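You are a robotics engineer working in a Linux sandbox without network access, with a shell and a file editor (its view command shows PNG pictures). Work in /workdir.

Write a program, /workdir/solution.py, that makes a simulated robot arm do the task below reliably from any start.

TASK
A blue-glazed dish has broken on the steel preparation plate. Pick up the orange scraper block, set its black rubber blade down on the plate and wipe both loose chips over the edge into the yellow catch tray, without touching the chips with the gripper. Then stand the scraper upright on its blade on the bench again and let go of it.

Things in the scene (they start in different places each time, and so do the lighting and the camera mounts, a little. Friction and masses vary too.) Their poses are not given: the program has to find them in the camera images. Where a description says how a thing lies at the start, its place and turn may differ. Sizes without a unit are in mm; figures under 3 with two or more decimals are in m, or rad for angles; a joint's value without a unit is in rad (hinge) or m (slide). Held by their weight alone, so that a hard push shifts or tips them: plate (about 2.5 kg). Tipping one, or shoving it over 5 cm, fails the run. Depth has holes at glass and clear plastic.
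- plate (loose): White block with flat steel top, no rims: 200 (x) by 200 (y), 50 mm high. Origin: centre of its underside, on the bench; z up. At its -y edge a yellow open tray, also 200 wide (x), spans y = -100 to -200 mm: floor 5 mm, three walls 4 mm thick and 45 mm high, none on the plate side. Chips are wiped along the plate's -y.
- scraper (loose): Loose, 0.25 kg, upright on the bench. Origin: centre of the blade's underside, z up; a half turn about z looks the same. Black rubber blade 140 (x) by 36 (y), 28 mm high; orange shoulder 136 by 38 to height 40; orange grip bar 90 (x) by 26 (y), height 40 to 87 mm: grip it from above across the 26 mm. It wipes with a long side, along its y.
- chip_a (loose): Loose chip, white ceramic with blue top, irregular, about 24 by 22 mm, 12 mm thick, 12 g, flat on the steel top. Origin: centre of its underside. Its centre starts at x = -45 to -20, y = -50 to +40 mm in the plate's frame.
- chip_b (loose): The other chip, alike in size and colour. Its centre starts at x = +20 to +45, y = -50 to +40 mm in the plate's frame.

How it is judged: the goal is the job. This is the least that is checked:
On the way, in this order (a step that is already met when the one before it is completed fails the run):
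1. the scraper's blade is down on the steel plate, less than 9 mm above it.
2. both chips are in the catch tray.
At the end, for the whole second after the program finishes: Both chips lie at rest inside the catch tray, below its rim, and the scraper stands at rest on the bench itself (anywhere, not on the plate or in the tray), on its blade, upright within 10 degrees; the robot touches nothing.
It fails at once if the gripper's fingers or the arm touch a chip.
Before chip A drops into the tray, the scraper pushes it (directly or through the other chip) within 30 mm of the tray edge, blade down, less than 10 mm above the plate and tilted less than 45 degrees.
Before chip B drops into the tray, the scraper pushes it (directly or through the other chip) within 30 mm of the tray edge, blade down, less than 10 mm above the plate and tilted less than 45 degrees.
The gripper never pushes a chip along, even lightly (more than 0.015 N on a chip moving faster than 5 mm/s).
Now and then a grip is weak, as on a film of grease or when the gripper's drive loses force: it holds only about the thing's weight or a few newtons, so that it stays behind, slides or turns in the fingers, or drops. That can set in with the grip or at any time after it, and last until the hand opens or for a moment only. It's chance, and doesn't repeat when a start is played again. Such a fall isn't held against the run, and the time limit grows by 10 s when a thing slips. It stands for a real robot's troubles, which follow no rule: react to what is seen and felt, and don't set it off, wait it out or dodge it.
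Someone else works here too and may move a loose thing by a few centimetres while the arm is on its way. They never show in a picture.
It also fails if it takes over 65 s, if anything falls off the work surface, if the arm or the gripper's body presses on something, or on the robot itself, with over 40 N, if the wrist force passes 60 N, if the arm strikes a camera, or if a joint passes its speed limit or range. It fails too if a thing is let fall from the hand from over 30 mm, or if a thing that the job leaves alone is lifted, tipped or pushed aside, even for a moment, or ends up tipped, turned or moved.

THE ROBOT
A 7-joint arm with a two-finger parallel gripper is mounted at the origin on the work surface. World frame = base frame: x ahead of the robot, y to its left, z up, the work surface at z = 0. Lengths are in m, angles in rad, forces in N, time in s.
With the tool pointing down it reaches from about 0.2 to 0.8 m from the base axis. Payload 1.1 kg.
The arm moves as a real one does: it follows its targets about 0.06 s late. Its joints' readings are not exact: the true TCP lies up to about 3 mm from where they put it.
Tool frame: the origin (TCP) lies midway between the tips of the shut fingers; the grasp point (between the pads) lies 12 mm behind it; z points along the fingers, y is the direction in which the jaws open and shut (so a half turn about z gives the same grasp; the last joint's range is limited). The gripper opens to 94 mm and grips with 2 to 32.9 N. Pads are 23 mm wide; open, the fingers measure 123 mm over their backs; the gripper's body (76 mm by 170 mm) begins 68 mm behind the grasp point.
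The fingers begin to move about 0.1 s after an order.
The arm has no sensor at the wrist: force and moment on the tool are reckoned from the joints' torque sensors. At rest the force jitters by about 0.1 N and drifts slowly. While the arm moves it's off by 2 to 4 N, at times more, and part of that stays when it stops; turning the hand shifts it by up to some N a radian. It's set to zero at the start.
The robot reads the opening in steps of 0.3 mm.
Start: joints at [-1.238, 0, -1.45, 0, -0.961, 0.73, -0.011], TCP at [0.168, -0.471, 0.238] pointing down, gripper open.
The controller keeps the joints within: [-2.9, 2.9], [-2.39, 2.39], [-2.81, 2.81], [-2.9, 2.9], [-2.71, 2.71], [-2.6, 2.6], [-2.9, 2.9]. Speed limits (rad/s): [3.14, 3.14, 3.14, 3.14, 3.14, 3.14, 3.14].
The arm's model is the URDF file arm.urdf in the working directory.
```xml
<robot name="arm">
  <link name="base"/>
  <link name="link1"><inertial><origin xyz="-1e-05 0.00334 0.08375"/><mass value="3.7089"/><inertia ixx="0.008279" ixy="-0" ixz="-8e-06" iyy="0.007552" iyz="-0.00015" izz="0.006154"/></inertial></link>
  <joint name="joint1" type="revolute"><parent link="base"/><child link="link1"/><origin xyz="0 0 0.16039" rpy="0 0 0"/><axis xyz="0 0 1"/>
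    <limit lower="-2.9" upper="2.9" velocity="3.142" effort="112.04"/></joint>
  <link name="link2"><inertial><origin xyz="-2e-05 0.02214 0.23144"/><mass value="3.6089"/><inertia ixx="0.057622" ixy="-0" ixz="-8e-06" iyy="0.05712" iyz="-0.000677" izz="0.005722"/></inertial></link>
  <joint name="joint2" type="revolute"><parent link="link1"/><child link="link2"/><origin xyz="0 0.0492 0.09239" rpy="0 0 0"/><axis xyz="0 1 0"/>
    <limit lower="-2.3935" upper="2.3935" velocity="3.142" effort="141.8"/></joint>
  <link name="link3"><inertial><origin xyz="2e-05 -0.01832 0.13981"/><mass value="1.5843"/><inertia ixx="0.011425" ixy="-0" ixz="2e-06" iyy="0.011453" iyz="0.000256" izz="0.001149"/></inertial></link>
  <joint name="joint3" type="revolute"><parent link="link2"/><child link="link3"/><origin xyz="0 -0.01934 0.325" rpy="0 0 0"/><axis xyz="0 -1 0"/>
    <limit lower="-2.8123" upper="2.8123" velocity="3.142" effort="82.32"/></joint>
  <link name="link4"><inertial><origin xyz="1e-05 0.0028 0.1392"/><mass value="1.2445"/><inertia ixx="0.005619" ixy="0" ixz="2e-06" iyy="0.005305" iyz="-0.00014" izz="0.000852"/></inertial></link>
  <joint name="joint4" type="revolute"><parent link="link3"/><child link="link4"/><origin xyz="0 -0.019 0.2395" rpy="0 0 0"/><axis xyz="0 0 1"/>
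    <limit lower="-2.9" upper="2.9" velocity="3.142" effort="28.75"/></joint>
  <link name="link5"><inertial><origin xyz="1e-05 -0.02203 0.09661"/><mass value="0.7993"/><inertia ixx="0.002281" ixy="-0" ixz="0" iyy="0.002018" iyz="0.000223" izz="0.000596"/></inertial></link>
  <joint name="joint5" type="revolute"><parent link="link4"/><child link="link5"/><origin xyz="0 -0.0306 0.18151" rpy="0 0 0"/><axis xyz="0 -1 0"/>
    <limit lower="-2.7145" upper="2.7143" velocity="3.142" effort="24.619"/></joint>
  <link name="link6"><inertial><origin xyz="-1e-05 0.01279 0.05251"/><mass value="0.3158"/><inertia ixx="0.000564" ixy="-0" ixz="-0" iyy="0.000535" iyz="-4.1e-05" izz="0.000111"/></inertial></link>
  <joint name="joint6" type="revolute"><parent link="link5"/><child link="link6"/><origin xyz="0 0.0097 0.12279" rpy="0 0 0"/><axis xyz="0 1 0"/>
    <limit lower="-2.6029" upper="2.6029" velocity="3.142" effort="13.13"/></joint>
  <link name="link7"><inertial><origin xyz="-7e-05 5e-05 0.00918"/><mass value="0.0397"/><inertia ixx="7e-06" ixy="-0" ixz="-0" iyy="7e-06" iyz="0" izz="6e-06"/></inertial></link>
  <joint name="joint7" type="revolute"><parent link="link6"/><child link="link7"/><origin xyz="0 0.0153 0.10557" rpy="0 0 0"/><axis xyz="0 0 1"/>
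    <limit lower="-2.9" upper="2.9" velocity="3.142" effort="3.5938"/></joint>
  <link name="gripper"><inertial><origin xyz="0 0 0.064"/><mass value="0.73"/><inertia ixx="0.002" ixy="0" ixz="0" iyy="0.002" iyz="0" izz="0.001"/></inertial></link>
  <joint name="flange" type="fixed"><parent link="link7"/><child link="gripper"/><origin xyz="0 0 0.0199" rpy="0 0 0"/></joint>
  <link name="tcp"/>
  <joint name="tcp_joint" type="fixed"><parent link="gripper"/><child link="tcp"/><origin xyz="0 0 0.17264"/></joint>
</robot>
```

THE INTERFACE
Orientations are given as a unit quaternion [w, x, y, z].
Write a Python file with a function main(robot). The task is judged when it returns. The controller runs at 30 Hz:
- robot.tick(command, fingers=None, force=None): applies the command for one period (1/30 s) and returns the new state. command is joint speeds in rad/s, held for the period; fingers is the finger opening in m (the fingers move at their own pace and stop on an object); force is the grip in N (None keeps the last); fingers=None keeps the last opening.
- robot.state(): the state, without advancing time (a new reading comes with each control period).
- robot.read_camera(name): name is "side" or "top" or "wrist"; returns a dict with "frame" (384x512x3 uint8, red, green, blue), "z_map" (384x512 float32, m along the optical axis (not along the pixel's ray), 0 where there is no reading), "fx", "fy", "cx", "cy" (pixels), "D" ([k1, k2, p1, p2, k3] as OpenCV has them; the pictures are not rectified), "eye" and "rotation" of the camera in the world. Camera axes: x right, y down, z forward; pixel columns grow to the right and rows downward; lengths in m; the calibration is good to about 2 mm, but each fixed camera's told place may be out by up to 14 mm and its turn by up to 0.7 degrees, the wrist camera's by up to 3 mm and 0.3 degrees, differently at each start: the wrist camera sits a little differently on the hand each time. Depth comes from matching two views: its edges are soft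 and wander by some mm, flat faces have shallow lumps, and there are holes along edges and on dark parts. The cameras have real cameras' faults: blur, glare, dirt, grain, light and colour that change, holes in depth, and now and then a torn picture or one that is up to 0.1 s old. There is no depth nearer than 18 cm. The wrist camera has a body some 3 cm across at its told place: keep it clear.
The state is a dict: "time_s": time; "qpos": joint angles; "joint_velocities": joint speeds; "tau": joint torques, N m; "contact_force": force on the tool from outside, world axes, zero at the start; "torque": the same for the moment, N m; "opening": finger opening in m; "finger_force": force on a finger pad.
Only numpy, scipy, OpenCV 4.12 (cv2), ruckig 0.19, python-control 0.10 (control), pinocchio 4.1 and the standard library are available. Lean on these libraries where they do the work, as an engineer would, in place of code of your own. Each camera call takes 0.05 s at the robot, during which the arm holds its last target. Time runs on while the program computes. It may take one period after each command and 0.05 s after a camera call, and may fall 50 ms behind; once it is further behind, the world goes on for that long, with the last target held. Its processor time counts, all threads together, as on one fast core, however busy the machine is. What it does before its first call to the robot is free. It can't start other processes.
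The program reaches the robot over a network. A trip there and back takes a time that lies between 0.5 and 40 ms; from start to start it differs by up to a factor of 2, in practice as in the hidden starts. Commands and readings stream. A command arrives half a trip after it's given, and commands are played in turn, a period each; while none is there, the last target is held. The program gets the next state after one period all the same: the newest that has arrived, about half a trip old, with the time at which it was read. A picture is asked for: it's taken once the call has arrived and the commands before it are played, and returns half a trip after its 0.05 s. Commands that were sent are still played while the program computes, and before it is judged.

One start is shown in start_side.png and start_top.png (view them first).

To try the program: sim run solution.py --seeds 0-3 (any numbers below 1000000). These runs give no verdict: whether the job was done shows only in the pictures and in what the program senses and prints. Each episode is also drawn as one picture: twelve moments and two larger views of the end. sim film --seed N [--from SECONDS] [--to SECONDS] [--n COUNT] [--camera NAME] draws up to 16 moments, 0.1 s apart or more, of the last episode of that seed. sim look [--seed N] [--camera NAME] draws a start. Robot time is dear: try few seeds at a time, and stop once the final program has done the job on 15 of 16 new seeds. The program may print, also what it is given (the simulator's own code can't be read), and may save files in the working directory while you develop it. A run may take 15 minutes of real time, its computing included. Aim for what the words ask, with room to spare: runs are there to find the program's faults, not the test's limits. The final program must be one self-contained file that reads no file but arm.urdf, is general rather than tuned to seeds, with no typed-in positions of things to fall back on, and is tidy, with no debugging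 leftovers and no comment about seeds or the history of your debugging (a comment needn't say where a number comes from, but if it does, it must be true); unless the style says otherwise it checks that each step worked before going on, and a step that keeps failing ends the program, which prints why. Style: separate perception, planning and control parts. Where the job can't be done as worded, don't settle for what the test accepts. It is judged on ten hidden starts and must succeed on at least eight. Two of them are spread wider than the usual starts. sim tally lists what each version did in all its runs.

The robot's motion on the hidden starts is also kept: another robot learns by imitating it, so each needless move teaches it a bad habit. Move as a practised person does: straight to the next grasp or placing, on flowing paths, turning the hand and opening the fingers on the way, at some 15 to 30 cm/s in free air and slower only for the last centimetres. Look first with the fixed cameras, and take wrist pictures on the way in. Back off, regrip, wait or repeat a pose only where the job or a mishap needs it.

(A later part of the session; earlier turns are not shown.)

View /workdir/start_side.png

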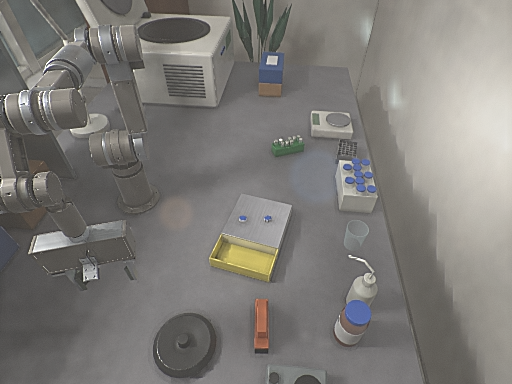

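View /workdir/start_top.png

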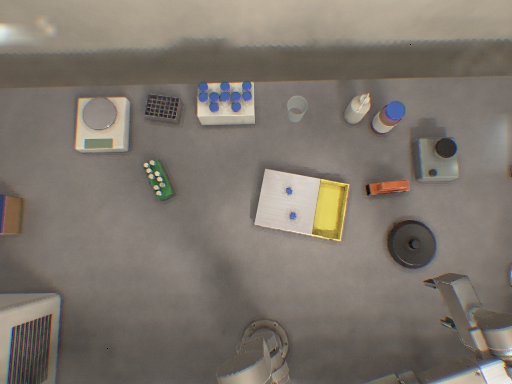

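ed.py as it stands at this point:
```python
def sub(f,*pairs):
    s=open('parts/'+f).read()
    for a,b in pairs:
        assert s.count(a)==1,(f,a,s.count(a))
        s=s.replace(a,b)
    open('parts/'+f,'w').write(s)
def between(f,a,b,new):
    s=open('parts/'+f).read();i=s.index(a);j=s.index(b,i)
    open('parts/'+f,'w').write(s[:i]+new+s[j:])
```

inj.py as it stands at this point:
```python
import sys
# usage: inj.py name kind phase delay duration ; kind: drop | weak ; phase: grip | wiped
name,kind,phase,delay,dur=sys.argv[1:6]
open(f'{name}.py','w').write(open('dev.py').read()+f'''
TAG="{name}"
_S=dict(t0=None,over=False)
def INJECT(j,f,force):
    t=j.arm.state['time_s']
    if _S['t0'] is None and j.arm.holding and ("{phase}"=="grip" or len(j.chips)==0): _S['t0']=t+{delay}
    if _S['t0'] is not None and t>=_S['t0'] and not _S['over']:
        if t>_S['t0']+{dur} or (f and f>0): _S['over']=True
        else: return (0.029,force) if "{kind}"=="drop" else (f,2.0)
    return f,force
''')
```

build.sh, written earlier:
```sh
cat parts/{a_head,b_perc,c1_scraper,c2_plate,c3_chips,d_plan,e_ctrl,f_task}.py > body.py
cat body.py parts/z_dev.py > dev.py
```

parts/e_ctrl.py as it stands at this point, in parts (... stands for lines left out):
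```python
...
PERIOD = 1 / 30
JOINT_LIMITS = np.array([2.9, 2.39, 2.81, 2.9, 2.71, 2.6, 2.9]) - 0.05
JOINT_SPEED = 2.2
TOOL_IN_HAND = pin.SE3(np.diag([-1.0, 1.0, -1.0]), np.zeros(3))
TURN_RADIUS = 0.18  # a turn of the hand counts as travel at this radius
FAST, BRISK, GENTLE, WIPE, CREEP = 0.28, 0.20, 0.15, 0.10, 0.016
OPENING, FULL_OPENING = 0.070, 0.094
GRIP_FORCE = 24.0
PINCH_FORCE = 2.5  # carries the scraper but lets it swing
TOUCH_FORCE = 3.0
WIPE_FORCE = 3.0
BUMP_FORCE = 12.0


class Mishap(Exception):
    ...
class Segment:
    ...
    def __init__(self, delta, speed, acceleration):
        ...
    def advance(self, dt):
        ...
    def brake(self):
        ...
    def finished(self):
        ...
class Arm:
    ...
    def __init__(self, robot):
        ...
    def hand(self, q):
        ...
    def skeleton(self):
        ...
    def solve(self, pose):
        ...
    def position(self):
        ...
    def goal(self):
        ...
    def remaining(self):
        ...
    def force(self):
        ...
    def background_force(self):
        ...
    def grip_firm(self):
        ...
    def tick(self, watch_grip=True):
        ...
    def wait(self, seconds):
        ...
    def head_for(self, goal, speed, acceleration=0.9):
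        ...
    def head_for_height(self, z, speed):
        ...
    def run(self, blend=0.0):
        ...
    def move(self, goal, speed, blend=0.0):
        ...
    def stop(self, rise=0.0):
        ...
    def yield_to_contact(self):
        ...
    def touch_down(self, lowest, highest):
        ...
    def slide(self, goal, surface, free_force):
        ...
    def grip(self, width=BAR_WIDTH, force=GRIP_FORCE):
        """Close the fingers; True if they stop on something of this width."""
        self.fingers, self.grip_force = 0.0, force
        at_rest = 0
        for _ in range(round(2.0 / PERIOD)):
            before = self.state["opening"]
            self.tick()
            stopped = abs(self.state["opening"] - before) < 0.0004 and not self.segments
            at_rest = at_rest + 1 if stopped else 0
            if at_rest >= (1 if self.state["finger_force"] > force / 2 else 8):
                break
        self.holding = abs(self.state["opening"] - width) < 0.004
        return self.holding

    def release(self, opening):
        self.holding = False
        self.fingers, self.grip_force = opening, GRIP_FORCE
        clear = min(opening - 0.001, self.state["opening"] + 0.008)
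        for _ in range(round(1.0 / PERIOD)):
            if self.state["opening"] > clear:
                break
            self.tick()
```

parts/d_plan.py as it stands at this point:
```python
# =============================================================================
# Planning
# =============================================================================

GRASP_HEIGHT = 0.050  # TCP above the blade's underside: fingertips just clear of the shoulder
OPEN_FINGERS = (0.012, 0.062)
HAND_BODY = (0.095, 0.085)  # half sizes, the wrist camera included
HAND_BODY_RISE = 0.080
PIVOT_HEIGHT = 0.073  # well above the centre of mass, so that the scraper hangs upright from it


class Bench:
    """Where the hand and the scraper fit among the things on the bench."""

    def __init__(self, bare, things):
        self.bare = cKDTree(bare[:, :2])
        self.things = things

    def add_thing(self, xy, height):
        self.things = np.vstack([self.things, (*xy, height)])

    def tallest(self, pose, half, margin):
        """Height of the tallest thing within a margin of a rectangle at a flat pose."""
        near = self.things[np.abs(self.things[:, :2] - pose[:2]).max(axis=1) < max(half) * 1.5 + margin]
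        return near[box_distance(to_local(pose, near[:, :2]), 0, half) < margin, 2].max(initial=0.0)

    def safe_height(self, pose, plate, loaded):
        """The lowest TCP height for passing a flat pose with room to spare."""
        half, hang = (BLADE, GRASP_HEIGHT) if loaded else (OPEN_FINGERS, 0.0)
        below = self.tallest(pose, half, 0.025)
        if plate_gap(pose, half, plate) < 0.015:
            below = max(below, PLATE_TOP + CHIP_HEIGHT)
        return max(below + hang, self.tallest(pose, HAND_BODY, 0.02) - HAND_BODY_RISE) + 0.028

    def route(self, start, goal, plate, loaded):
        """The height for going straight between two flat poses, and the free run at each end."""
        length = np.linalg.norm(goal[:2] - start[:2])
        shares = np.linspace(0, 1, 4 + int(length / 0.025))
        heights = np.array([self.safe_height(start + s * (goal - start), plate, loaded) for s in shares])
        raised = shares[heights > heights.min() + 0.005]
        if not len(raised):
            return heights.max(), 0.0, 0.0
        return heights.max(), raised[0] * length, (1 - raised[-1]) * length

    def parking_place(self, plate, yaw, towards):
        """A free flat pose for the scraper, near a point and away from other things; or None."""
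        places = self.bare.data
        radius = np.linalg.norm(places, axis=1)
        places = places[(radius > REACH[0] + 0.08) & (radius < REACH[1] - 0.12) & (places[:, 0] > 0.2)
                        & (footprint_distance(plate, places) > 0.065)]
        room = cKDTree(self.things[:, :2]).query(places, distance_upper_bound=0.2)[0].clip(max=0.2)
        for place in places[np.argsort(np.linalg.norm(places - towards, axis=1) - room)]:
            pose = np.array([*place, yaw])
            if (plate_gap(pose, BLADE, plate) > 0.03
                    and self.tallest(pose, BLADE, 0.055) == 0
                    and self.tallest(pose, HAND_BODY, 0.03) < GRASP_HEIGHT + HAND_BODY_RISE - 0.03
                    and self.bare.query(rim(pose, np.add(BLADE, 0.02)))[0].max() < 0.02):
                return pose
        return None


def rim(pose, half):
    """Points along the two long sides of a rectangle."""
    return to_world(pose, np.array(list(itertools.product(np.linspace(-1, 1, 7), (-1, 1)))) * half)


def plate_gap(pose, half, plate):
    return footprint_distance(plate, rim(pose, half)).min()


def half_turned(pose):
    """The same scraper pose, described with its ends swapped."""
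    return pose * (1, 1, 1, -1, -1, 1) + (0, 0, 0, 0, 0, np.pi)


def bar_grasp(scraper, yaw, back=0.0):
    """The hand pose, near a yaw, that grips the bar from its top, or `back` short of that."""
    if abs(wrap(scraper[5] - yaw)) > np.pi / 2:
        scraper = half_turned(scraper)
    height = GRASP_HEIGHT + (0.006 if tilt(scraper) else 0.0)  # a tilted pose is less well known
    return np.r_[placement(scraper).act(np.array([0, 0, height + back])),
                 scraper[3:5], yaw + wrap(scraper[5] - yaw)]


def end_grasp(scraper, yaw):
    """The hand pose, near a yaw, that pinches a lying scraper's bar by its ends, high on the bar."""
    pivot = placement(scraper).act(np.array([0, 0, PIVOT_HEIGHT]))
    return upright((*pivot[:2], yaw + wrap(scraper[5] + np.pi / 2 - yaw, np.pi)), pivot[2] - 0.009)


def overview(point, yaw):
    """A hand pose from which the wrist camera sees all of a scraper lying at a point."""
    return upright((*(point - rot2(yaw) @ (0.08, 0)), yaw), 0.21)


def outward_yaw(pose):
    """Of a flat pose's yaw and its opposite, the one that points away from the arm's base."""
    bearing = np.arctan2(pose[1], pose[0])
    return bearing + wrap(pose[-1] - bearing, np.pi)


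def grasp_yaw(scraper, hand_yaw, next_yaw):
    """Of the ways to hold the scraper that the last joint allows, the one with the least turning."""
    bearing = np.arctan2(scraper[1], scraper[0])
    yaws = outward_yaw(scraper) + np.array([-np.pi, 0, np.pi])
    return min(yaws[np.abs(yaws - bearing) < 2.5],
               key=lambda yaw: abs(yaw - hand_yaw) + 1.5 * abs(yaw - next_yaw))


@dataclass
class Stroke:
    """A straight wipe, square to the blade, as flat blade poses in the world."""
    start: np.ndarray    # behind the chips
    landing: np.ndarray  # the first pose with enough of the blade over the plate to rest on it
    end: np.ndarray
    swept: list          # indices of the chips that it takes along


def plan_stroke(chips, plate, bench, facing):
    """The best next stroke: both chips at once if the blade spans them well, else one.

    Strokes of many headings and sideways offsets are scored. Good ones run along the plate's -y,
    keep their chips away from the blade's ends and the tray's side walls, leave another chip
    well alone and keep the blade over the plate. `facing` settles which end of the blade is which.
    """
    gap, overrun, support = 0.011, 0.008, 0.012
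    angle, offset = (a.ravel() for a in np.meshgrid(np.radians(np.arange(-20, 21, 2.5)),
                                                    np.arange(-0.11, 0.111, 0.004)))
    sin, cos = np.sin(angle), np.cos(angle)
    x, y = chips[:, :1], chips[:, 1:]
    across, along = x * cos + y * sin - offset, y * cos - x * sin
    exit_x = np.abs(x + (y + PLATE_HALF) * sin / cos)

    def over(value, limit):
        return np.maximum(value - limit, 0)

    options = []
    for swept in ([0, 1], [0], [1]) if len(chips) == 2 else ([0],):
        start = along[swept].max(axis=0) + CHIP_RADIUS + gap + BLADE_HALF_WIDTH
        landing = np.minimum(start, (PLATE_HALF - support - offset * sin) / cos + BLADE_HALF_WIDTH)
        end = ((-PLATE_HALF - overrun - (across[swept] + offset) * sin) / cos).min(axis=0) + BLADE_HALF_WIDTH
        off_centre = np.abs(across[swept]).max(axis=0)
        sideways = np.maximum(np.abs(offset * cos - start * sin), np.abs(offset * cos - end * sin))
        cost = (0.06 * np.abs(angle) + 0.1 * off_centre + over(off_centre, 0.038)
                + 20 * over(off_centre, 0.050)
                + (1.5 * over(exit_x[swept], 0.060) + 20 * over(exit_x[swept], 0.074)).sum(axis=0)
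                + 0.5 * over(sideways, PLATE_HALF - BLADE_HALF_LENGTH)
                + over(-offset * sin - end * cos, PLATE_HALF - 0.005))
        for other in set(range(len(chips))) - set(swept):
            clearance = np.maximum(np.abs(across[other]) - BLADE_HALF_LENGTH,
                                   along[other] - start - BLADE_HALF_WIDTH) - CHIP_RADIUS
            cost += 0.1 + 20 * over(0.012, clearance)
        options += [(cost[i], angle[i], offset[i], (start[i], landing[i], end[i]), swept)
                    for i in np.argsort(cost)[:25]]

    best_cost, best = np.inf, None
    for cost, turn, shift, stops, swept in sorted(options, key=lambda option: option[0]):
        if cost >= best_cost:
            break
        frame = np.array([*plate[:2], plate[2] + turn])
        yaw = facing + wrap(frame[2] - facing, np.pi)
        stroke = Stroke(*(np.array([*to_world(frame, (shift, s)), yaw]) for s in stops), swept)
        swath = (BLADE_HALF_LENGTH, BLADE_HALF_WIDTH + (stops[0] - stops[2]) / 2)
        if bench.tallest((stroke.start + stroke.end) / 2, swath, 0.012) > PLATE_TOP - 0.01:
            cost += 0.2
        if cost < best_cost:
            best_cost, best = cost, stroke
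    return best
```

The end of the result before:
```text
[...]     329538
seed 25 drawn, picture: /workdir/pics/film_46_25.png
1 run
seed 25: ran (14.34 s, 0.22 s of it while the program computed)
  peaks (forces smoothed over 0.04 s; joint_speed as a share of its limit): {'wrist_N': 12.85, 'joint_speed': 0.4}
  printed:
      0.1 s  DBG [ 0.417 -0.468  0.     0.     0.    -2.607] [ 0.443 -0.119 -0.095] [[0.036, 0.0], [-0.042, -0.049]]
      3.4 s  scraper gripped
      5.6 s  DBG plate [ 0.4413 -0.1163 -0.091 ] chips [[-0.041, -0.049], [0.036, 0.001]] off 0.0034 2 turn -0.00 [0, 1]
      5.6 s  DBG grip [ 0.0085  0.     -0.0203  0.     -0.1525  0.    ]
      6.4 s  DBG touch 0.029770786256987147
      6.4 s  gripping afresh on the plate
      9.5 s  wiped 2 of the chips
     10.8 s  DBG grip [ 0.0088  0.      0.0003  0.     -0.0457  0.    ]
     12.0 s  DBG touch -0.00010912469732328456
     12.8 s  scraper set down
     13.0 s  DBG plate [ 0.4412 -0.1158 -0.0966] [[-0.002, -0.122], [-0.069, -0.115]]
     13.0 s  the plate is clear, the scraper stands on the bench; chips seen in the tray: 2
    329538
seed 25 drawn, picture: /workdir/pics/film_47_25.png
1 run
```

```bash
cd /workdir; python3 - <<'E'
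from ed import *
sub('e_ctrl.py',('''        at_rest = 0
''','''        self.wait(FINGER_DELAY)
        at_rest = 0
'''),("GRIP_FORCE = 24.0","FINGER_DELAY = 0.2  # until an order shows in the opening that is read\nGRIP_FORCE = 24.0"))
E
cat >> build.sh <<'E'
grep -v 'DBG' body.py > solution.py
E
bash build.sh; python3 inj.py iF drop grip 1.0 0.06; sim run iF.py --seeds 31 | grep -v "DBG seen"; python3 -m pyflakes solution.py; awk 'length>110' solution.py; cat solution.py | sed -n '/^# Task/,$p'
```

```text
seed 31: ran (27.5 s, 1.0 s of it while the program computed)
  peaks (forces smoothed over 0.04 s; joint_speed as a share of its limit): {'wrist_N': 11.82, 'joint_speed': 0.52}; upsets: ['scraper was moved 18 mm at 1.2 s']
  printed:
      0.1 s  DBG [ 0.514 -0.364  0.     0.     0.     2.93 ] [ 0.58   0.046 -0.022] [[-0.044, -0.069], [0.04, -0.039]]
      2.9 s  scraper gripped
      4.6 s  the scraper slid out of the fingers
      4.9 s  DBG fallen [ 0.577 -0.229  0.014  0.945  0.006  2.899]
      4.9 s  the scraper lies on its side
      6.9 s  DBG fallen wrist [ 0.582 -0.228  0.012 -0.961  0.008 -0.253]
     10.4 s  DBG pinch [ 0.5976 -0.17    0.0448  0.      0.     -1.8235] None
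     14.4 s  DBG touch -0.006601778585734144
     15.8 s  DBG fallen [ 5.980e-01 -2.340e-01 -1.000e-03 -6.000e-03  1.000e-03  2.883e+00]
     18.5 s  scraper gripped
     20.2 s  DBG plate [ 0.5741  0.045  -0.0208] chips [[-0.046, -0.068], [0.041, -0.038]] off 0.0103 2 turn 0.00 [0, 1]
     20.4 s  DBG grip [ 0.001   0.     -0.0014  0.     -0.0455  0.    ]
     21.2 s  DBG touch -1.6028524818731404e-05
     22.6 s  wiped 2 of the chips
     23.9 s  DBG grip [ 0.0039  0.     -0.0073  0.     -0.0125  0.    ]
     25.1 s  DBG touch -0.00022906228320997146
     26.0 s  scraper set down
     26.2 s  DBG plate [ 0.5746  0.045  -0.0162] [[0.006, -0.112], [-0.076, -0.114]]
     26.2 s  the plate is clear, the scraper stands on the bench; chips seen in the tray: 2
    339698
seed 31 drawn, picture: /workdir/pics/film_48_31.png
1 run
    points = np.vstack([points[np.isfinite(points[..., 0])], glass[footprint_distance(plate, glass[:, :2]) > 0.005]])
        self.say(f"the plate is clear, the scraper stands on the bench; chips seen in the tray: {len(self.caught)}")
# Task
# =============================================================================

LYING = 0.5  # roll beyond which a finger does not fit under the bar's lower side
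MAX_MISHAPS = 6
MAX_STROKES = 6


class Job:
    def __init__(self, robot):
        self.robot = robot
        self.arm = Arm(robot)
        self.scraper = self.plate = self.bench = None
        self.chips = self.caught = np.empty((0, 2))  # on the plate and in the tray, in the plate's frame
        self.facing = 0.0              # the hand's yaw for wiping
        self.hang = GRASP_HEIGHT       # the TCP's measured height above the blade's underside
        self.seated = False            # whether the held scraper is square and at that height
        self.askew = False             # whether it may have been standing on a chip when gripped
        self.side_shift = np.zeros(2)  # where the side camera sees things, less where they are
        self.strokes = 0

    def say(self, text):
        print(f"{self.arm.state['time_s']:5.1f} s  {text}")

    # ---- Looking

    def look(self, *names):
        shots = [self.robot.read_camera(name) for name in names]
        self.arm.state = self.robot.state()
        return [View(name, shot) for name, shot in zip(names, shots)]

    def survey(self):
        """Find everything with the fixed cameras."""
        for strict in (True, True, False, False):
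            views = self.look("top", "side")
            self.scraper = find_standing_scraper(views, GOOD_MATCH if strict else 0.5)
            sights = [(view, plate) for view in views if (plate := find_plate(view)) is not None]
            self.chips = chips_on_plate(sights)
            if self.scraper is not None and len(self.chips) >= (2 if strict else 1):
                self.plate = sights[0][1]
                self.facing = outward_yaw(self.plate)
                self.bench = Bench(*map_bench(views[0], self.plate, self.scraper, self.arm.skeleton()))
                return
            self.arm.wait(0.2)
        raise Failure("the fixed cameras do not show the scraper, the plate and its chips")

    def update_plate(self, views):
        """Bring the plate's pose and its chips up to date; returns the (view, plate) pairs used."""
        sights = []
        for view in sorted(views, key=lambda view: view.name == "wrist"):
            guess = sights[0][1] if sights else self.plate
            plate = fit_plate(view, guess)
            if view.name != "wrist":
                plate = find_plate(view) if plate is None else plate
            elif plate is not None and np.linalg.norm((plate - guess) * (1, 1, 0.3)) > 0.035:
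                plate = None  # the wrist camera sees only part of the plate and can be misled
            if plate is not None:
                sights.append((view, plate))
        poses = {view.name: plate for view, plate in sights}
        if "wrist" in poses:
            self.plate = poses["wrist"]
            if "side" in poses:
                self.side_shift = (poses["side"] - self.plate)[:2]
        elif "side" in poses:
            self.plate = poses["side"] - (*self.side_shift, 0)
        self.chips = chips_on_plate(sights, self.chips)
        self.caught = chips_in_tray(sights)[:2 - len(self.chips)]
        return sights

    def sag(self, side):
        """How much lower than at the grip the held blade clearly hangs in the side view."""
        hand = upright(self.arm.pose, 0)
        hand[:3] = self.arm.position + (*self.side_shift, 0)
        meant = upright(hand, hand[2] - self.hang)
        seen = track_scraper(side, meant, hand)
        sag = 0.0 if seen is None else meant[2] - seen[2] + BLADE_HALF_LENGTH * abs(np.sin(seen[4]))
        return min(sag, 0.035) if sag > 0.010 else 0.0

    def support_under(self, pose):
        """Height of the level surface on which a scraper at about this pose stands; or None."""
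        x, y = to_local(self.plate, pose[:2])
        height = 0.0
        if footprint_distance(self.plate, pose[:2]) < 0.005:
            height = PLATE_TOP if y > -PLATE_HALF - 0.01 else TRAY_FLOOR
        return height if tilt(pose) < 0.14 and abs(pose[2] - height) < 0.009 else None

    def view_from_above(self, point, yaw):
        """The scraper's pose as the wrist camera sees it from over a point."""
        self.arm.move(overview(point, yaw), FAST)
        self.arm.wait(0.1)
        pose = find_fallen_scraper(*self.look("wrist"), point)
        if pose is None:
            raise Mishap("the scraper is not in sight")
        return pose

    def find_scraper_again(self):
        """Open the hand, raise it clear and see where and how the scraper has come to rest."""
        arm = self.arm
        near = arm.goal[:2]
        arm.release(max(OPENING, arm.fingers))
        arm.move(upright(arm.goal, max(arm.goal[2], PLATE_TOP + SCRAPER_HEIGHT + 0.015)), BRISK)
        views = self.look("side", "top")
        self.update_plate(views)
        pose = find_fallen_scraper(views[0], near)
        if pose is not None:
            pose[:2] -= self.side_shift
        else:
            pose = find_fallen_scraper(views[1], near)
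        if pose is None or (self.support_under(pose) is None and abs(pose[3]) < LYING):
            pose = self.view_from_above(near if pose is None else pose[:2], arm.goal[5])
        support = self.support_under(pose)
        self.scraper = pose if support is None else upright(pose, support)
        self.askew = bool(support)

    # ---- Handling

    def carry_to(self, place, blend):
        """Lift the scraper clear and carry it over a flat pose; returns `blend` short of it."""
        arm = self.arm
        height, free_run, _ = self.bench.route(flat(arm.goal), place, self.plate, loaded=True)
        height += self.hang - GRASP_HEIGHT + (0.0 if self.seated else 0.015)
        lift = height - arm.goal[2]
        if lift > 0:
            arm.head_for_height(height, BRISK)
            arm.run(np.clip(lift - 0.04, 0.015, 0.025 + 0.5 * free_run))
            if self.seated and len(self.chips) and not arm.grip_firm:
                raise Mishap("the grip has gone weak")
        arm.move(upright(place, height), FAST, blend)

    def track(self):
        """Update the scraper's pose from the wrist camera; returns by how much, or None if unseen."""
        seen = track_scraper(*self.look("wrist"), self.scraper)
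        if seen is None:
            return None
        change, self.scraper = seen - self.scraper, seen
        return max(np.linalg.norm(change[:2]), 0.05 * abs(change[5]))

    def track_from_side(self):
        """The same, roughly, for a scraper on the bench that the hand or dirt hides from the wrist."""
        seen = None if self.scraper[2:5].any() else find_standing_scraper(self.look("side"))
        if seen is None:
            return None
        seen[:2] -= self.side_shift
        change = np.linalg.norm((seen - self.scraper)[:2])
        if change > 0.012:
            self.scraper = seen
        return change

    def pick_up(self):
        """Go to the scraper, steering by the wrist camera on the way in, and grip its bar."""
        arm = self.arm
        arm.fingers = OPENING
        yaw = grasp_yaw(self.scraper, arm.goal[5], self.facing)
        hover = bar_grasp(self.scraper, yaw, back=0.085)
        hover[2] = max(hover[2], self.bench.route(flat(arm.goal), flat(hover), self.plate, loaded=False)[0])
        if np.linalg.norm(hover[:2] - arm.goal[:2]) > 0.02 or abs(hover[5] - arm.goal[5]) > 0.2:
            arm.move(hover, FAST, blend=0.05)
            self.track()
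        for attempt in range(4):
            arm.move(bar_grasp(self.scraper, yaw, back=0.055), BRISK, blend=0.012)
            change = self.track()
            if change is None and attempt > 0:
                change = self.track_from_side()
            if change is not None and change < 0.012:
                break
        else:
            raise Mishap("the scraper is not where it should be")
        arm.head_for(bar_grasp(self.scraper, yaw, back=0.055), GENTLE)
        arm.move(bar_grasp(self.scraper, yaw), GENTLE, blend=0.006)
        self.grip_bar()
        self.say("scraper gripped")

    def grip_bar(self):
        """Close on the bar, and afresh if the drive gives too little force."""
        arm = self.arm
        for _ in range(3):
            if not arm.grip():
                raise Mishap("the fingers did not close on the grip bar")
            if arm.grip_firm or tilt(self.scraper):
                self.seated = tilt(self.scraper) == 0
                self.hang = arm.position[2] - self.scraper[2] if self.seated else GRASP_HEIGHT + 0.015
                return
            self.say("the grip is weak")
            arm.release(OPENING)
        raise Mishap("the grip stays weak")

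    def regrip_on_plate(self):
        """Let the scraper settle flat where it stands on the plate, and take it again."""
        arm = self.arm
        if np.abs(to_local(self.plate, arm.position[:2])).max() > PLATE_HALF - 0.005:
            raise Mishap("the grip needs renewing, but the scraper would not stand here")
        self.say("gripping afresh on the plate")
        arm.release(OPENING)
        arm.wait(0.2)
        self.scraper = upright(arm.pose, PLATE_TOP)
        if self.track() is None:
            raise Mishap("the scraper did not stay upright on the plate")
        arm.move(bar_grasp(self.scraper, arm.pose[5]), WIPE, blend=0.002)
        self.grip_bar()
        self.askew = False

    def land_on_plate(self, stroke, sag):
        """Set the blade down flat behind the chips; returns the force reading from before the touch."""
        arm = self.arm
        expected = PLATE_TOP + self.hang
        if not np.allclose(stroke.start, stroke.landing):
            arm.move(upright(stroke.start, expected + sag + 0.006), GENTLE, blend=0.003)
            arm.move(upright(stroke.landing, arm.goal[2]), WIPE, blend=0.003)
        touch = arm.touch_down(expected - 0.006, expected + sag + 0.004)
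        if touch is None:
            raise Mishap("the blade did not meet the plate")
        self.hang = touch - PLATE_TOP
        if touch > expected + sag + 0.008:
            raise Mishap("the blade met something above the plate")
        free_force = arm.background_force
        if abs(touch - expected) > 0.003 or self.askew or not arm.grip_firm:
            self.regrip_on_plate()
        return free_force

    def wipe(self):
        """Carry the scraper behind the chips, set it down there and make one stroke."""
        arm = self.arm
        self.strokes += 1
        if self.strokes > MAX_STROKES:
            raise Failure("chips stay on the plate, stroke after stroke")
        stroke = plan_stroke(self.chips, self.plate, self.bench, self.facing)
        for _ in range(4):
            self.carry_to(stroke.start, blend=0.012)
            views = self.look("wrist", "side")
            sights = self.update_plate(views)
            if not len(self.chips):
                return
            stroke = plan_stroke(self.chips, self.plate, self.bench, self.facing)
            if sights and np.linalg.norm(stroke.start[:2] - arm.goal[:2]) < 0.06:
                break
        else:
            raise Mishap("no steady view of the plate")
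        arm.move(upright(stroke.start, arm.goal[2]), BRISK, blend=0.015)
        free_force = self.land_on_plate(stroke, self.sag(views[1]))
        for _ in range(3):
            if arm.slide(stroke.end, PLATE_TOP + self.hang, free_force):
                break
            self.regrip_on_plate()
        else:
            raise Mishap("the grip keeps giving way")
        self.chips = np.delete(self.chips, stroke.swept, axis=0)
        self.say(f"wiped {len(stroke.swept)} of the chips")

    def free_place(self, yaw, towards):
        place = self.bench.parking_place(self.plate, yaw, towards)
        if place is None:
            raise Failure("no free place on the bench for the scraper")
        return place

    def lower_onto_bench(self, highest):
        """Lower the held scraper until it stands on the bench; returns the TCP's height."""
        touch = self.arm.touch_down(GRASP_HEIGHT - 0.012, highest)
        if touch is None:
            raise Mishap("the blade did not meet the bench")
        if touch > SCRAPER_HEIGHT + 0.005:
            self.bench.add_thing(self.arm.pose[:2], touch - GRASP_HEIGHT)
            raise Mishap("something is in the way on the bench")
        return touch

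    def put_down(self):
        """Stand the scraper on the bench and let go, unless a chip turns out to need another stroke."""
        arm = self.arm
        towards = to_world(self.plate, (0, -PLATE_HALF / 2)) if self.seated else arm.goal[:2]
        place = self.free_place(arm.goal[5], towards)
        self.carry_to(place, blend=0.02)
        side, = self.look("side")
        self.update_plate([side])
        if self.seated and len(self.chips):
            self.say("a chip is still on the plate")
            return
        touch = self.lower_onto_bench(self.hang + self.sag(side) + (0.004 if self.seated else 0.012))
        arm.release(OPENING)
        self.scraper, self.askew = upright(place, 0.0), False
        arm.move(upright(place, max(SCRAPER_HEIGHT + 0.025, touch + 0.01)), BRISK)
        self.say("scraper set down")

    def stand_up(self):
        """Pinch a lying scraper's bar by its ends, lift it so that it swings upright, and set it down."""
        arm = self.arm
        self.say("the scraper lies on its side")
        arm.fingers = FULL_OPENING
        outward = np.arctan2(self.scraper[1], self.scraper[0])
        grasp = end_grasp(self.scraper, outward)
        self.scraper = self.view_from_above(placement(self.scraper).act(np.array([0, 0, 0.04]))[:2], grasp[5])
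        grasp = end_grasp(self.scraper, grasp[5])
        chips = to_world(self.plate, np.vstack([self.chips, self.caught]))
        if (box_distance(np.abs(to_local(grasp, chips)), (0, 0.054), (0.012, 0.008)) < CHIP_RADIUS).any():
            raise Failure("the scraper cannot be stood up without the fingers touching a chip")
        for shift in (0.0, 0.003, -0.003):  # the open fingers clear the bar by only 2 mm at each end
            spot = (*to_world(grasp, (0, shift)), grasp[5])
            arm.move(upright(spot, max(arm.goal[2] - 0.06, grasp[2] + 0.035)), BRISK, blend=0.002)
            touch = arm.touch_down(grasp[2] + 0.004, grasp[2] + 0.03)
            if touch is None or touch < grasp[2] + 0.008:
                break
        if not arm.grip(BAR_LENGTH, PINCH_FORCE):
            raise Mishap("the fingers did not close on the ends of the bar")
        self.hang = PIVOT_HEIGHT
        place = self.free_place(grasp[5] + np.pi / 2, grasp[:2])
        height = self.bench.route(np.array([*grasp[:2], place[2]]), place, self.plate, loaded=True)[0]
        lifted = upright(arm.goal, height + PIVOT_HEIGHT - GRASP_HEIGHT)
        lean = (placement(grasp).rotation.T @ placement(self.scraper).rotation)[0, 2]
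        lifted[4] = -0.5 * np.sign(lean)  # friction at the pads stops the swing short: help it on
        arm.move(lifted, WIPE)
        arm.wait(0.3)
        arm.grip_force = GRIP_FORCE
        arm.move(np.r_[place[:2], lifted[2:]], BRISK, blend=0.02)
        self.lower_onto_bench(PIVOT_HEIGHT + 0.005)
        arm.release(FULL_OPENING)
        arm.wait(0.3)
        self.scraper = None

    def finished(self):
        """Check the end state in fresh pictures; False if there is still something to do."""
        views = self.look("side", "top")
        self.update_plate(views)
        if len(self.chips):
            return False
        if track_scraper(*self.look("wrist"), self.scraper) is None and find_standing_scraper(views) is None:
            raise Mishap("the scraper does not stand on the bench")
        self.say(f"the plate is clear, the scraper stands on the bench; chips seen in the tray: {len(self.caught)}")
        return True

    def step(self):
        """Do the next thing that the job needs; True once it is done."""
        if self.arm.holding:
            if self.seated and len(self.chips):
                self.wipe()
            else:
                self.put_down()
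        elif self.scraper is None:
            self.find_scraper_again()
        elif abs(self.scraper[4]) > (0.3 if abs(self.scraper[3]) > LYING else 0.9):
            raise Failure("the scraper has fallen in a way that the gripper cannot take it")
        elif abs(self.scraper[3]) > LYING:
            self.stand_up()
        elif len(self.chips) or self.scraper[2:5].any():
            self.pick_up()
        else:
            return self.finished()
        return False

    def run(self):
        self.survey()
        mishaps = 0
        while True:
            try:
                if self.step():
                    return
            except Mishap as mishap:
                self.say(mishap)
                self.arm.stop()
                self.scraper, self.seated = None, False
                mishaps += 1
                if mishaps > MAX_MISHAPS:
                    raise Failure(f"too many mishaps, the last: {mishap}") from mishap


def main(robot):
    try:
        Job(robot).run()
    except Failure as failure:
        print(f"Stopped: {failure}")
```

```bash
cd /workdir; python3 - <<'E'
from ed import *
import re
s=open('parts/e_ctrl.py').read()
s=s[:s.index("    def release(")]+'''    def release(self):
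        """Open the fingers, returning as soon as they have let go."""
        self.holding = False
        wide = self.state["opening"] > OPENING + 0.005
        self.fingers, self.grip_force = FULL_OPENING if wide else OPENING, GRIP_FORCE
        clear = min(self.fingers - 0.001, self.state["opening"] + 0.008)
        for _ in range(round(1.0 / PERIOD)):
            if self.state["opening"] > clear:
                break
            self.tick()


'''
open('parts/e_ctrl.py','w').write(s)
s=open('parts/f_task.py').read()
s=s.replace("arm.release(max(OPENING, arm.fingers))","arm.release()");s=re.sub(r"arm\.release\(\w+\)","arm.release()",s)
open('parts/f_task.py','w').write(s)
between('f_task.py','    def finished','    def step','''    def finished(self):
        """Check the end state in fresh pictures; False if there is still something to do."""
        for _ in range(3):
            side, top, wrist = self.look("side", "top", "wrist")
            self.update_plate([side, top])
            if len(self.chips):
                return False
            if track_scraper(wrist, self.scraper) is None and find_standing_scraper([side, top]) is None:
                raise Mishap("the scraper does not stand on the bench")
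            if len(self.caught) == 2:
                self.say("done: both chips are in the tray and the scraper stands on the bench")
                return True
        raise Failure(f"the plate is clear, but only {len(self.caught)} of the chips can be seen in the tray")

''')
sub('f_task.py',("        x, y = to_local(self.plate, pose[:2])\n        height = 0.0\n","        height = 0.0\n"),
("            height = PLATE_TOP if y > -PLATE_HALF - 0.01 else TRAY_FLOOR","            in_tray = to_local(self.plate, pose[:2])[1] < -PLATE_HALF - 0.01\n            height = TRAY_FLOOR if in_tray else PLATE_TOP"),
("height, free_run, _ =","height, free_run ="),
("self.scraper = self.view_from_above(placement(self.scraper).act(np.array([0, 0, 0.04]))[:2], grasp[5])","middle = placement(self.scraper).act(np.array([0, 0, SCRAPER_HEIGHT / 2]))\n        self.scraper = self.view_from_above(middle[:2], grasp[5])"),
("        self.scraper = self.plate = self.bench = None\n","        self.scraper = None            # its pose when last at rest; None when it has to be found\n        self.plate = self.bench = None\n"),
("class Job:\n",'class Job:\n    """What is known of the scene, and the steps that take it to the goal."""\n\n'))
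sub('d_plan.py',("and the free run at each end.","and the run before it is needed."),
('''        if not len(raised):
            return heights.max(), 0.0, 0.0
        return heights.max(), raised[0] * length, (1 - raised[-1]) * length
''','''        return heights.max(), raised[0] * length if len(raised) else 0.0
'''))
sub('c3_chips.py',('''    points = np.vstack([points[np.isfinite(points[..., 0])], glass[footprint_distance(plate, glass[:, :2]) > 0.005]])
''','''    glass = glass[footprint_distance(plate, glass[:, :2]) > 0.005]  # holes on the steel are not glass
    points = np.vstack([points[np.isfinite(points[..., 0])], glass])
'''))
E
bash build.sh; python3 -m pyflakes solution.py; grep -n -i "dbg\|seed" solution.py; sim run solution.py --seeds 100-107
```

```text
seed 100: ran (19.24 s, 0.37 s of it while the program computed)
  peaks (forces smoothed over 0.04 s; joint_speed as a share of its limit): {'wrist_N': 9.22, 'joint_speed': 0.29}
  printed:
      5.1 s  scraper gripped
     10.1 s  wiped 1 of the chips
     14.4 s  wiped 1 of the chips
     17.7 s  scraper set down
     17.9 s  done: both chips are in the tray and the scraper stands on the bench
seed 101: ran (12.56 s, 0.22 s of it while the program computed)
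  peaks (forces smoothed over 0.04 s; joint_speed as a share of its limit): {'wrist_N': 7.89, 'joint_speed': 0.38}
  printed:
      3.0 s  scraper gripped
      7.7 s  wiped 2 of the chips
     11.1 s  scraper set down
     11.2 s  done: both chips are in the tray and the scraper stands on the bench
seed 102: ran (13.97 s, 0.23 s of it while the program computed)
  peaks (forces smoothed over 0.04 s; joint_speed as a share of its limit): {'wrist_N': 13.66, 'joint_speed': 0.25}; upsets: ['scraper was moved 26 mm at 1.5 s']
  printed:
      3.3 s  scraper gripped
      9.1 s  wiped 2 of the chips
     12.5 s  scraper set down
     12.6 s  done: both chips are in the tray and the scraper stands on the bench
seed 103: ran (16.07 s, 0.23 s of it while the program computed)
  peaks (forces smoothed over 0.04 s; joint_speed as a share of its limit): {'wrist_N': 5.57, 'joint_speed': 0.42}; upsets: ['scraper was moved 18 mm at 3.1 s']
  printed:
      5.0 s  scraper gripped
     11.1 s  wiped 2 of the chips
     14.6 s  scraper set down
     14.7 s  done: both chips are in the tray and the scraper stands on the bench
seed 104: ran (20.9 s, 0.29 s of it while the program computed)
  peaks (forces smoothed over 0.04 s; joint_speed as a share of its limit): {'wrist_N': 12.29, 'joint_speed': 0.29}
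  printed:
      4.9 s  scraper gripped
      7.2 s  the grip needs renewing, but the scraper would not stand here
     10.6 s  scraper set down
     11.6 s  scraper gripped
     16.0 s  wiped 2 of the chips
     19.4 s  scraper set down
     19.5 s  done: both chips are in the tray and the scraper stands on the bench
seed 105: ran (14.52 s, 0.24 s of it while the program computed)
  peaks (forces smoothed over 0.04 s; joint_speed as a share of its limit): {'wrist_N': 11.79, 'joint_speed': 0.42}; upsets: ['scraper was moved 29 mm at 1.4 s']
  printed:
      3.1 s  scraper gripped
      9.6 s  wiped 2 of the chips
     13.0 s  scraper set down
     13.2 s  done: both chips are in the tray and the scraper stands on the bench
seed 106: ran (14.44 s, 0.23 s of it while the program computed)
  peaks (forces smoothed over 0.04 s; joint_speed as a share of its limit): {'wrist_N': 10.14, 'joint_speed': 0.29}
  printed:
      4.5 s  scraper gripped
      9.6 s  wiped 2 of the chips
     12.9 s  scraper set down
     13.1 s  done: both chips are in the tray and the scraper stands on the bench
seed 107: ran (12.67 s, 0.23 s of it while the program computed)
  peaks (forces smoothed over 0.04 s; joint_speed as a share of its limit): {'wrist_N': 6.21, 'joint_speed': 0.34}
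  printed:
      2.7 s  scraper gripped
      7.7 s  wiped 2 of the chips
     11.2 s  scraper set down
     11.3 s  done: both chips are in the tray and the scraper stands on the bench
seed 100 drawn, picture: /workdir/pics/film_56_100.png
seed 101 drawn, picture: /workdir/pics/film_56_101.png
seed 102 drawn, picture: /workdir/pics/film_56_102.png
seed 103 drawn, picture: /workdir/pics/film_56_103.png
seed 104 drawn, picture: /workdir/pics/film_56_104.png
seed 105 drawn, picture: /workdir/pics/film_56_105.png
seed 106 drawn, picture: /workdir/pics/film_56_106.png
seed 107 drawn, picture: /workdir/pics/film_56_107.png
8 run
```

```bash
cd /workdir; cat > ends.py <<'E'
import sys,cv2,numpy as np
T=[]
for f in sys.argv[1:]:
    im=cv2.imread(f);a=np.hstack([im[450:675,900:1200],cv2.resize(im[675:,:600],(300,225))]);b=cv2.resize(im[790:1050,720:1080],(600,433))
    t=np.vstack([a,b]);cv2.putText(t,f[-7:-4],(5,260),0,1,(0,255,0),2);T.append(t)
cv2.imwrite('pics/e.png',np.vstack([np.hstack(T[i:i+4]) for i in range(0,len(T),4)]))
E
python3 ends.py pics/film_56_10?.png; sim film --seed 104 --from 5 --to 9 --n 12
```

View /workdir/pics/e.png

```text
picture: /workdir/pics/part_3_104.png
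```

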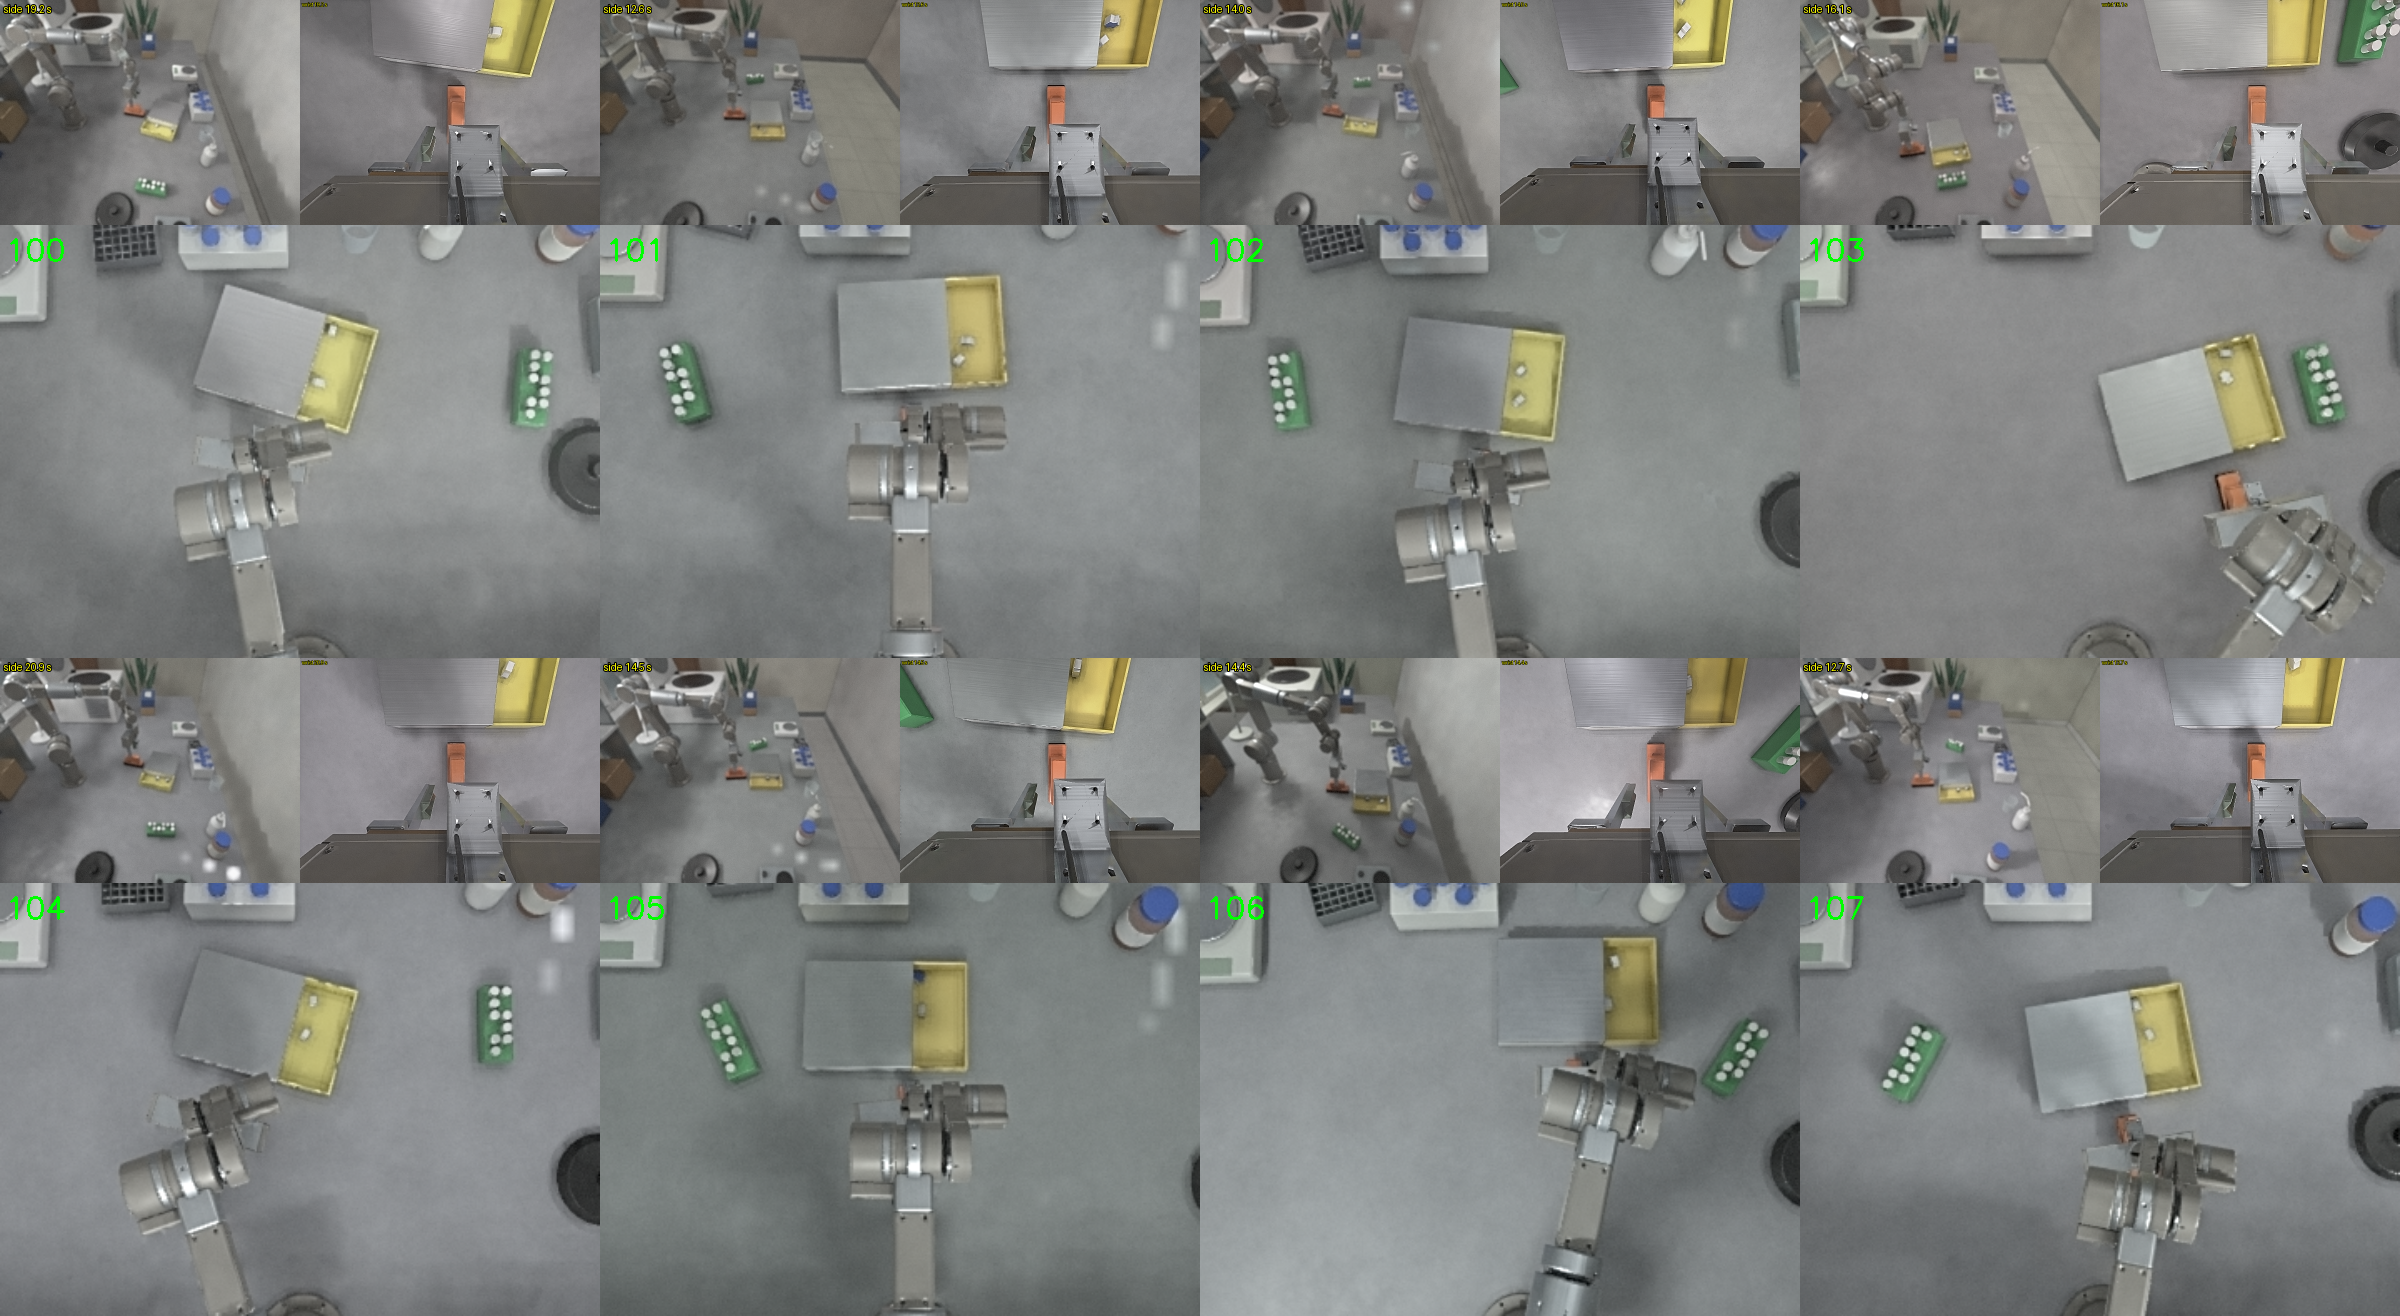

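```bash
cd /workdir; sim run dev.py --seeds 104
```

View /workdir/pics/part_3_104.png

```text
seed 104: ran (14.74 s, 0.23 s of it while the program computed)
  peaks (forces smoothed over 0.04 s; joint_speed as a share of its limit): {'wrist_N': 12.33, 'joint_speed': 0.31}
  printed:
      0.1 s  DBG [ 0.52   0.393  0.     0.     0.    -2.494] [ 0.584  0.128 -0.257] [[0.038, -0.065], [-0.021, 0.067]]
      3.6 s  DBG seen [ 0.0037 -0.0063  0.      0.      0.     -0.015 ]
      4.0 s  DBG seen [ 0.0007 -0.0004  0.      0.      0.      0.0102]
      4.9 s  scraper gripped
      6.3 s  DBG plate [ 0.5838  0.1194 -0.264 ] chips [[0.041, -0.065], [-0.017, 0.071]] off 0.0052 2 turn 0.00 [0, 1]
      6.3 s  DBG grip [-0.004   0.      0.0009  0.      0.01    0.    ]
      7.4 s  DBG touch -0.0003992603694773639
      9.8 s  wiped 2 of the chips
     11.2 s  DBG grip [ 0.0034  0.     -0.0045  0.      0.0114  0.    ]
     12.3 s  DBG touch 9.06340361533503e-05
     13.2 s  scraper set down
     13.4 s  done: both chips are in the tray and the scraper stands on the bench
    355631
seed 104 drawn, picture: /workdir/pics/film_57_104.png
1 run
```

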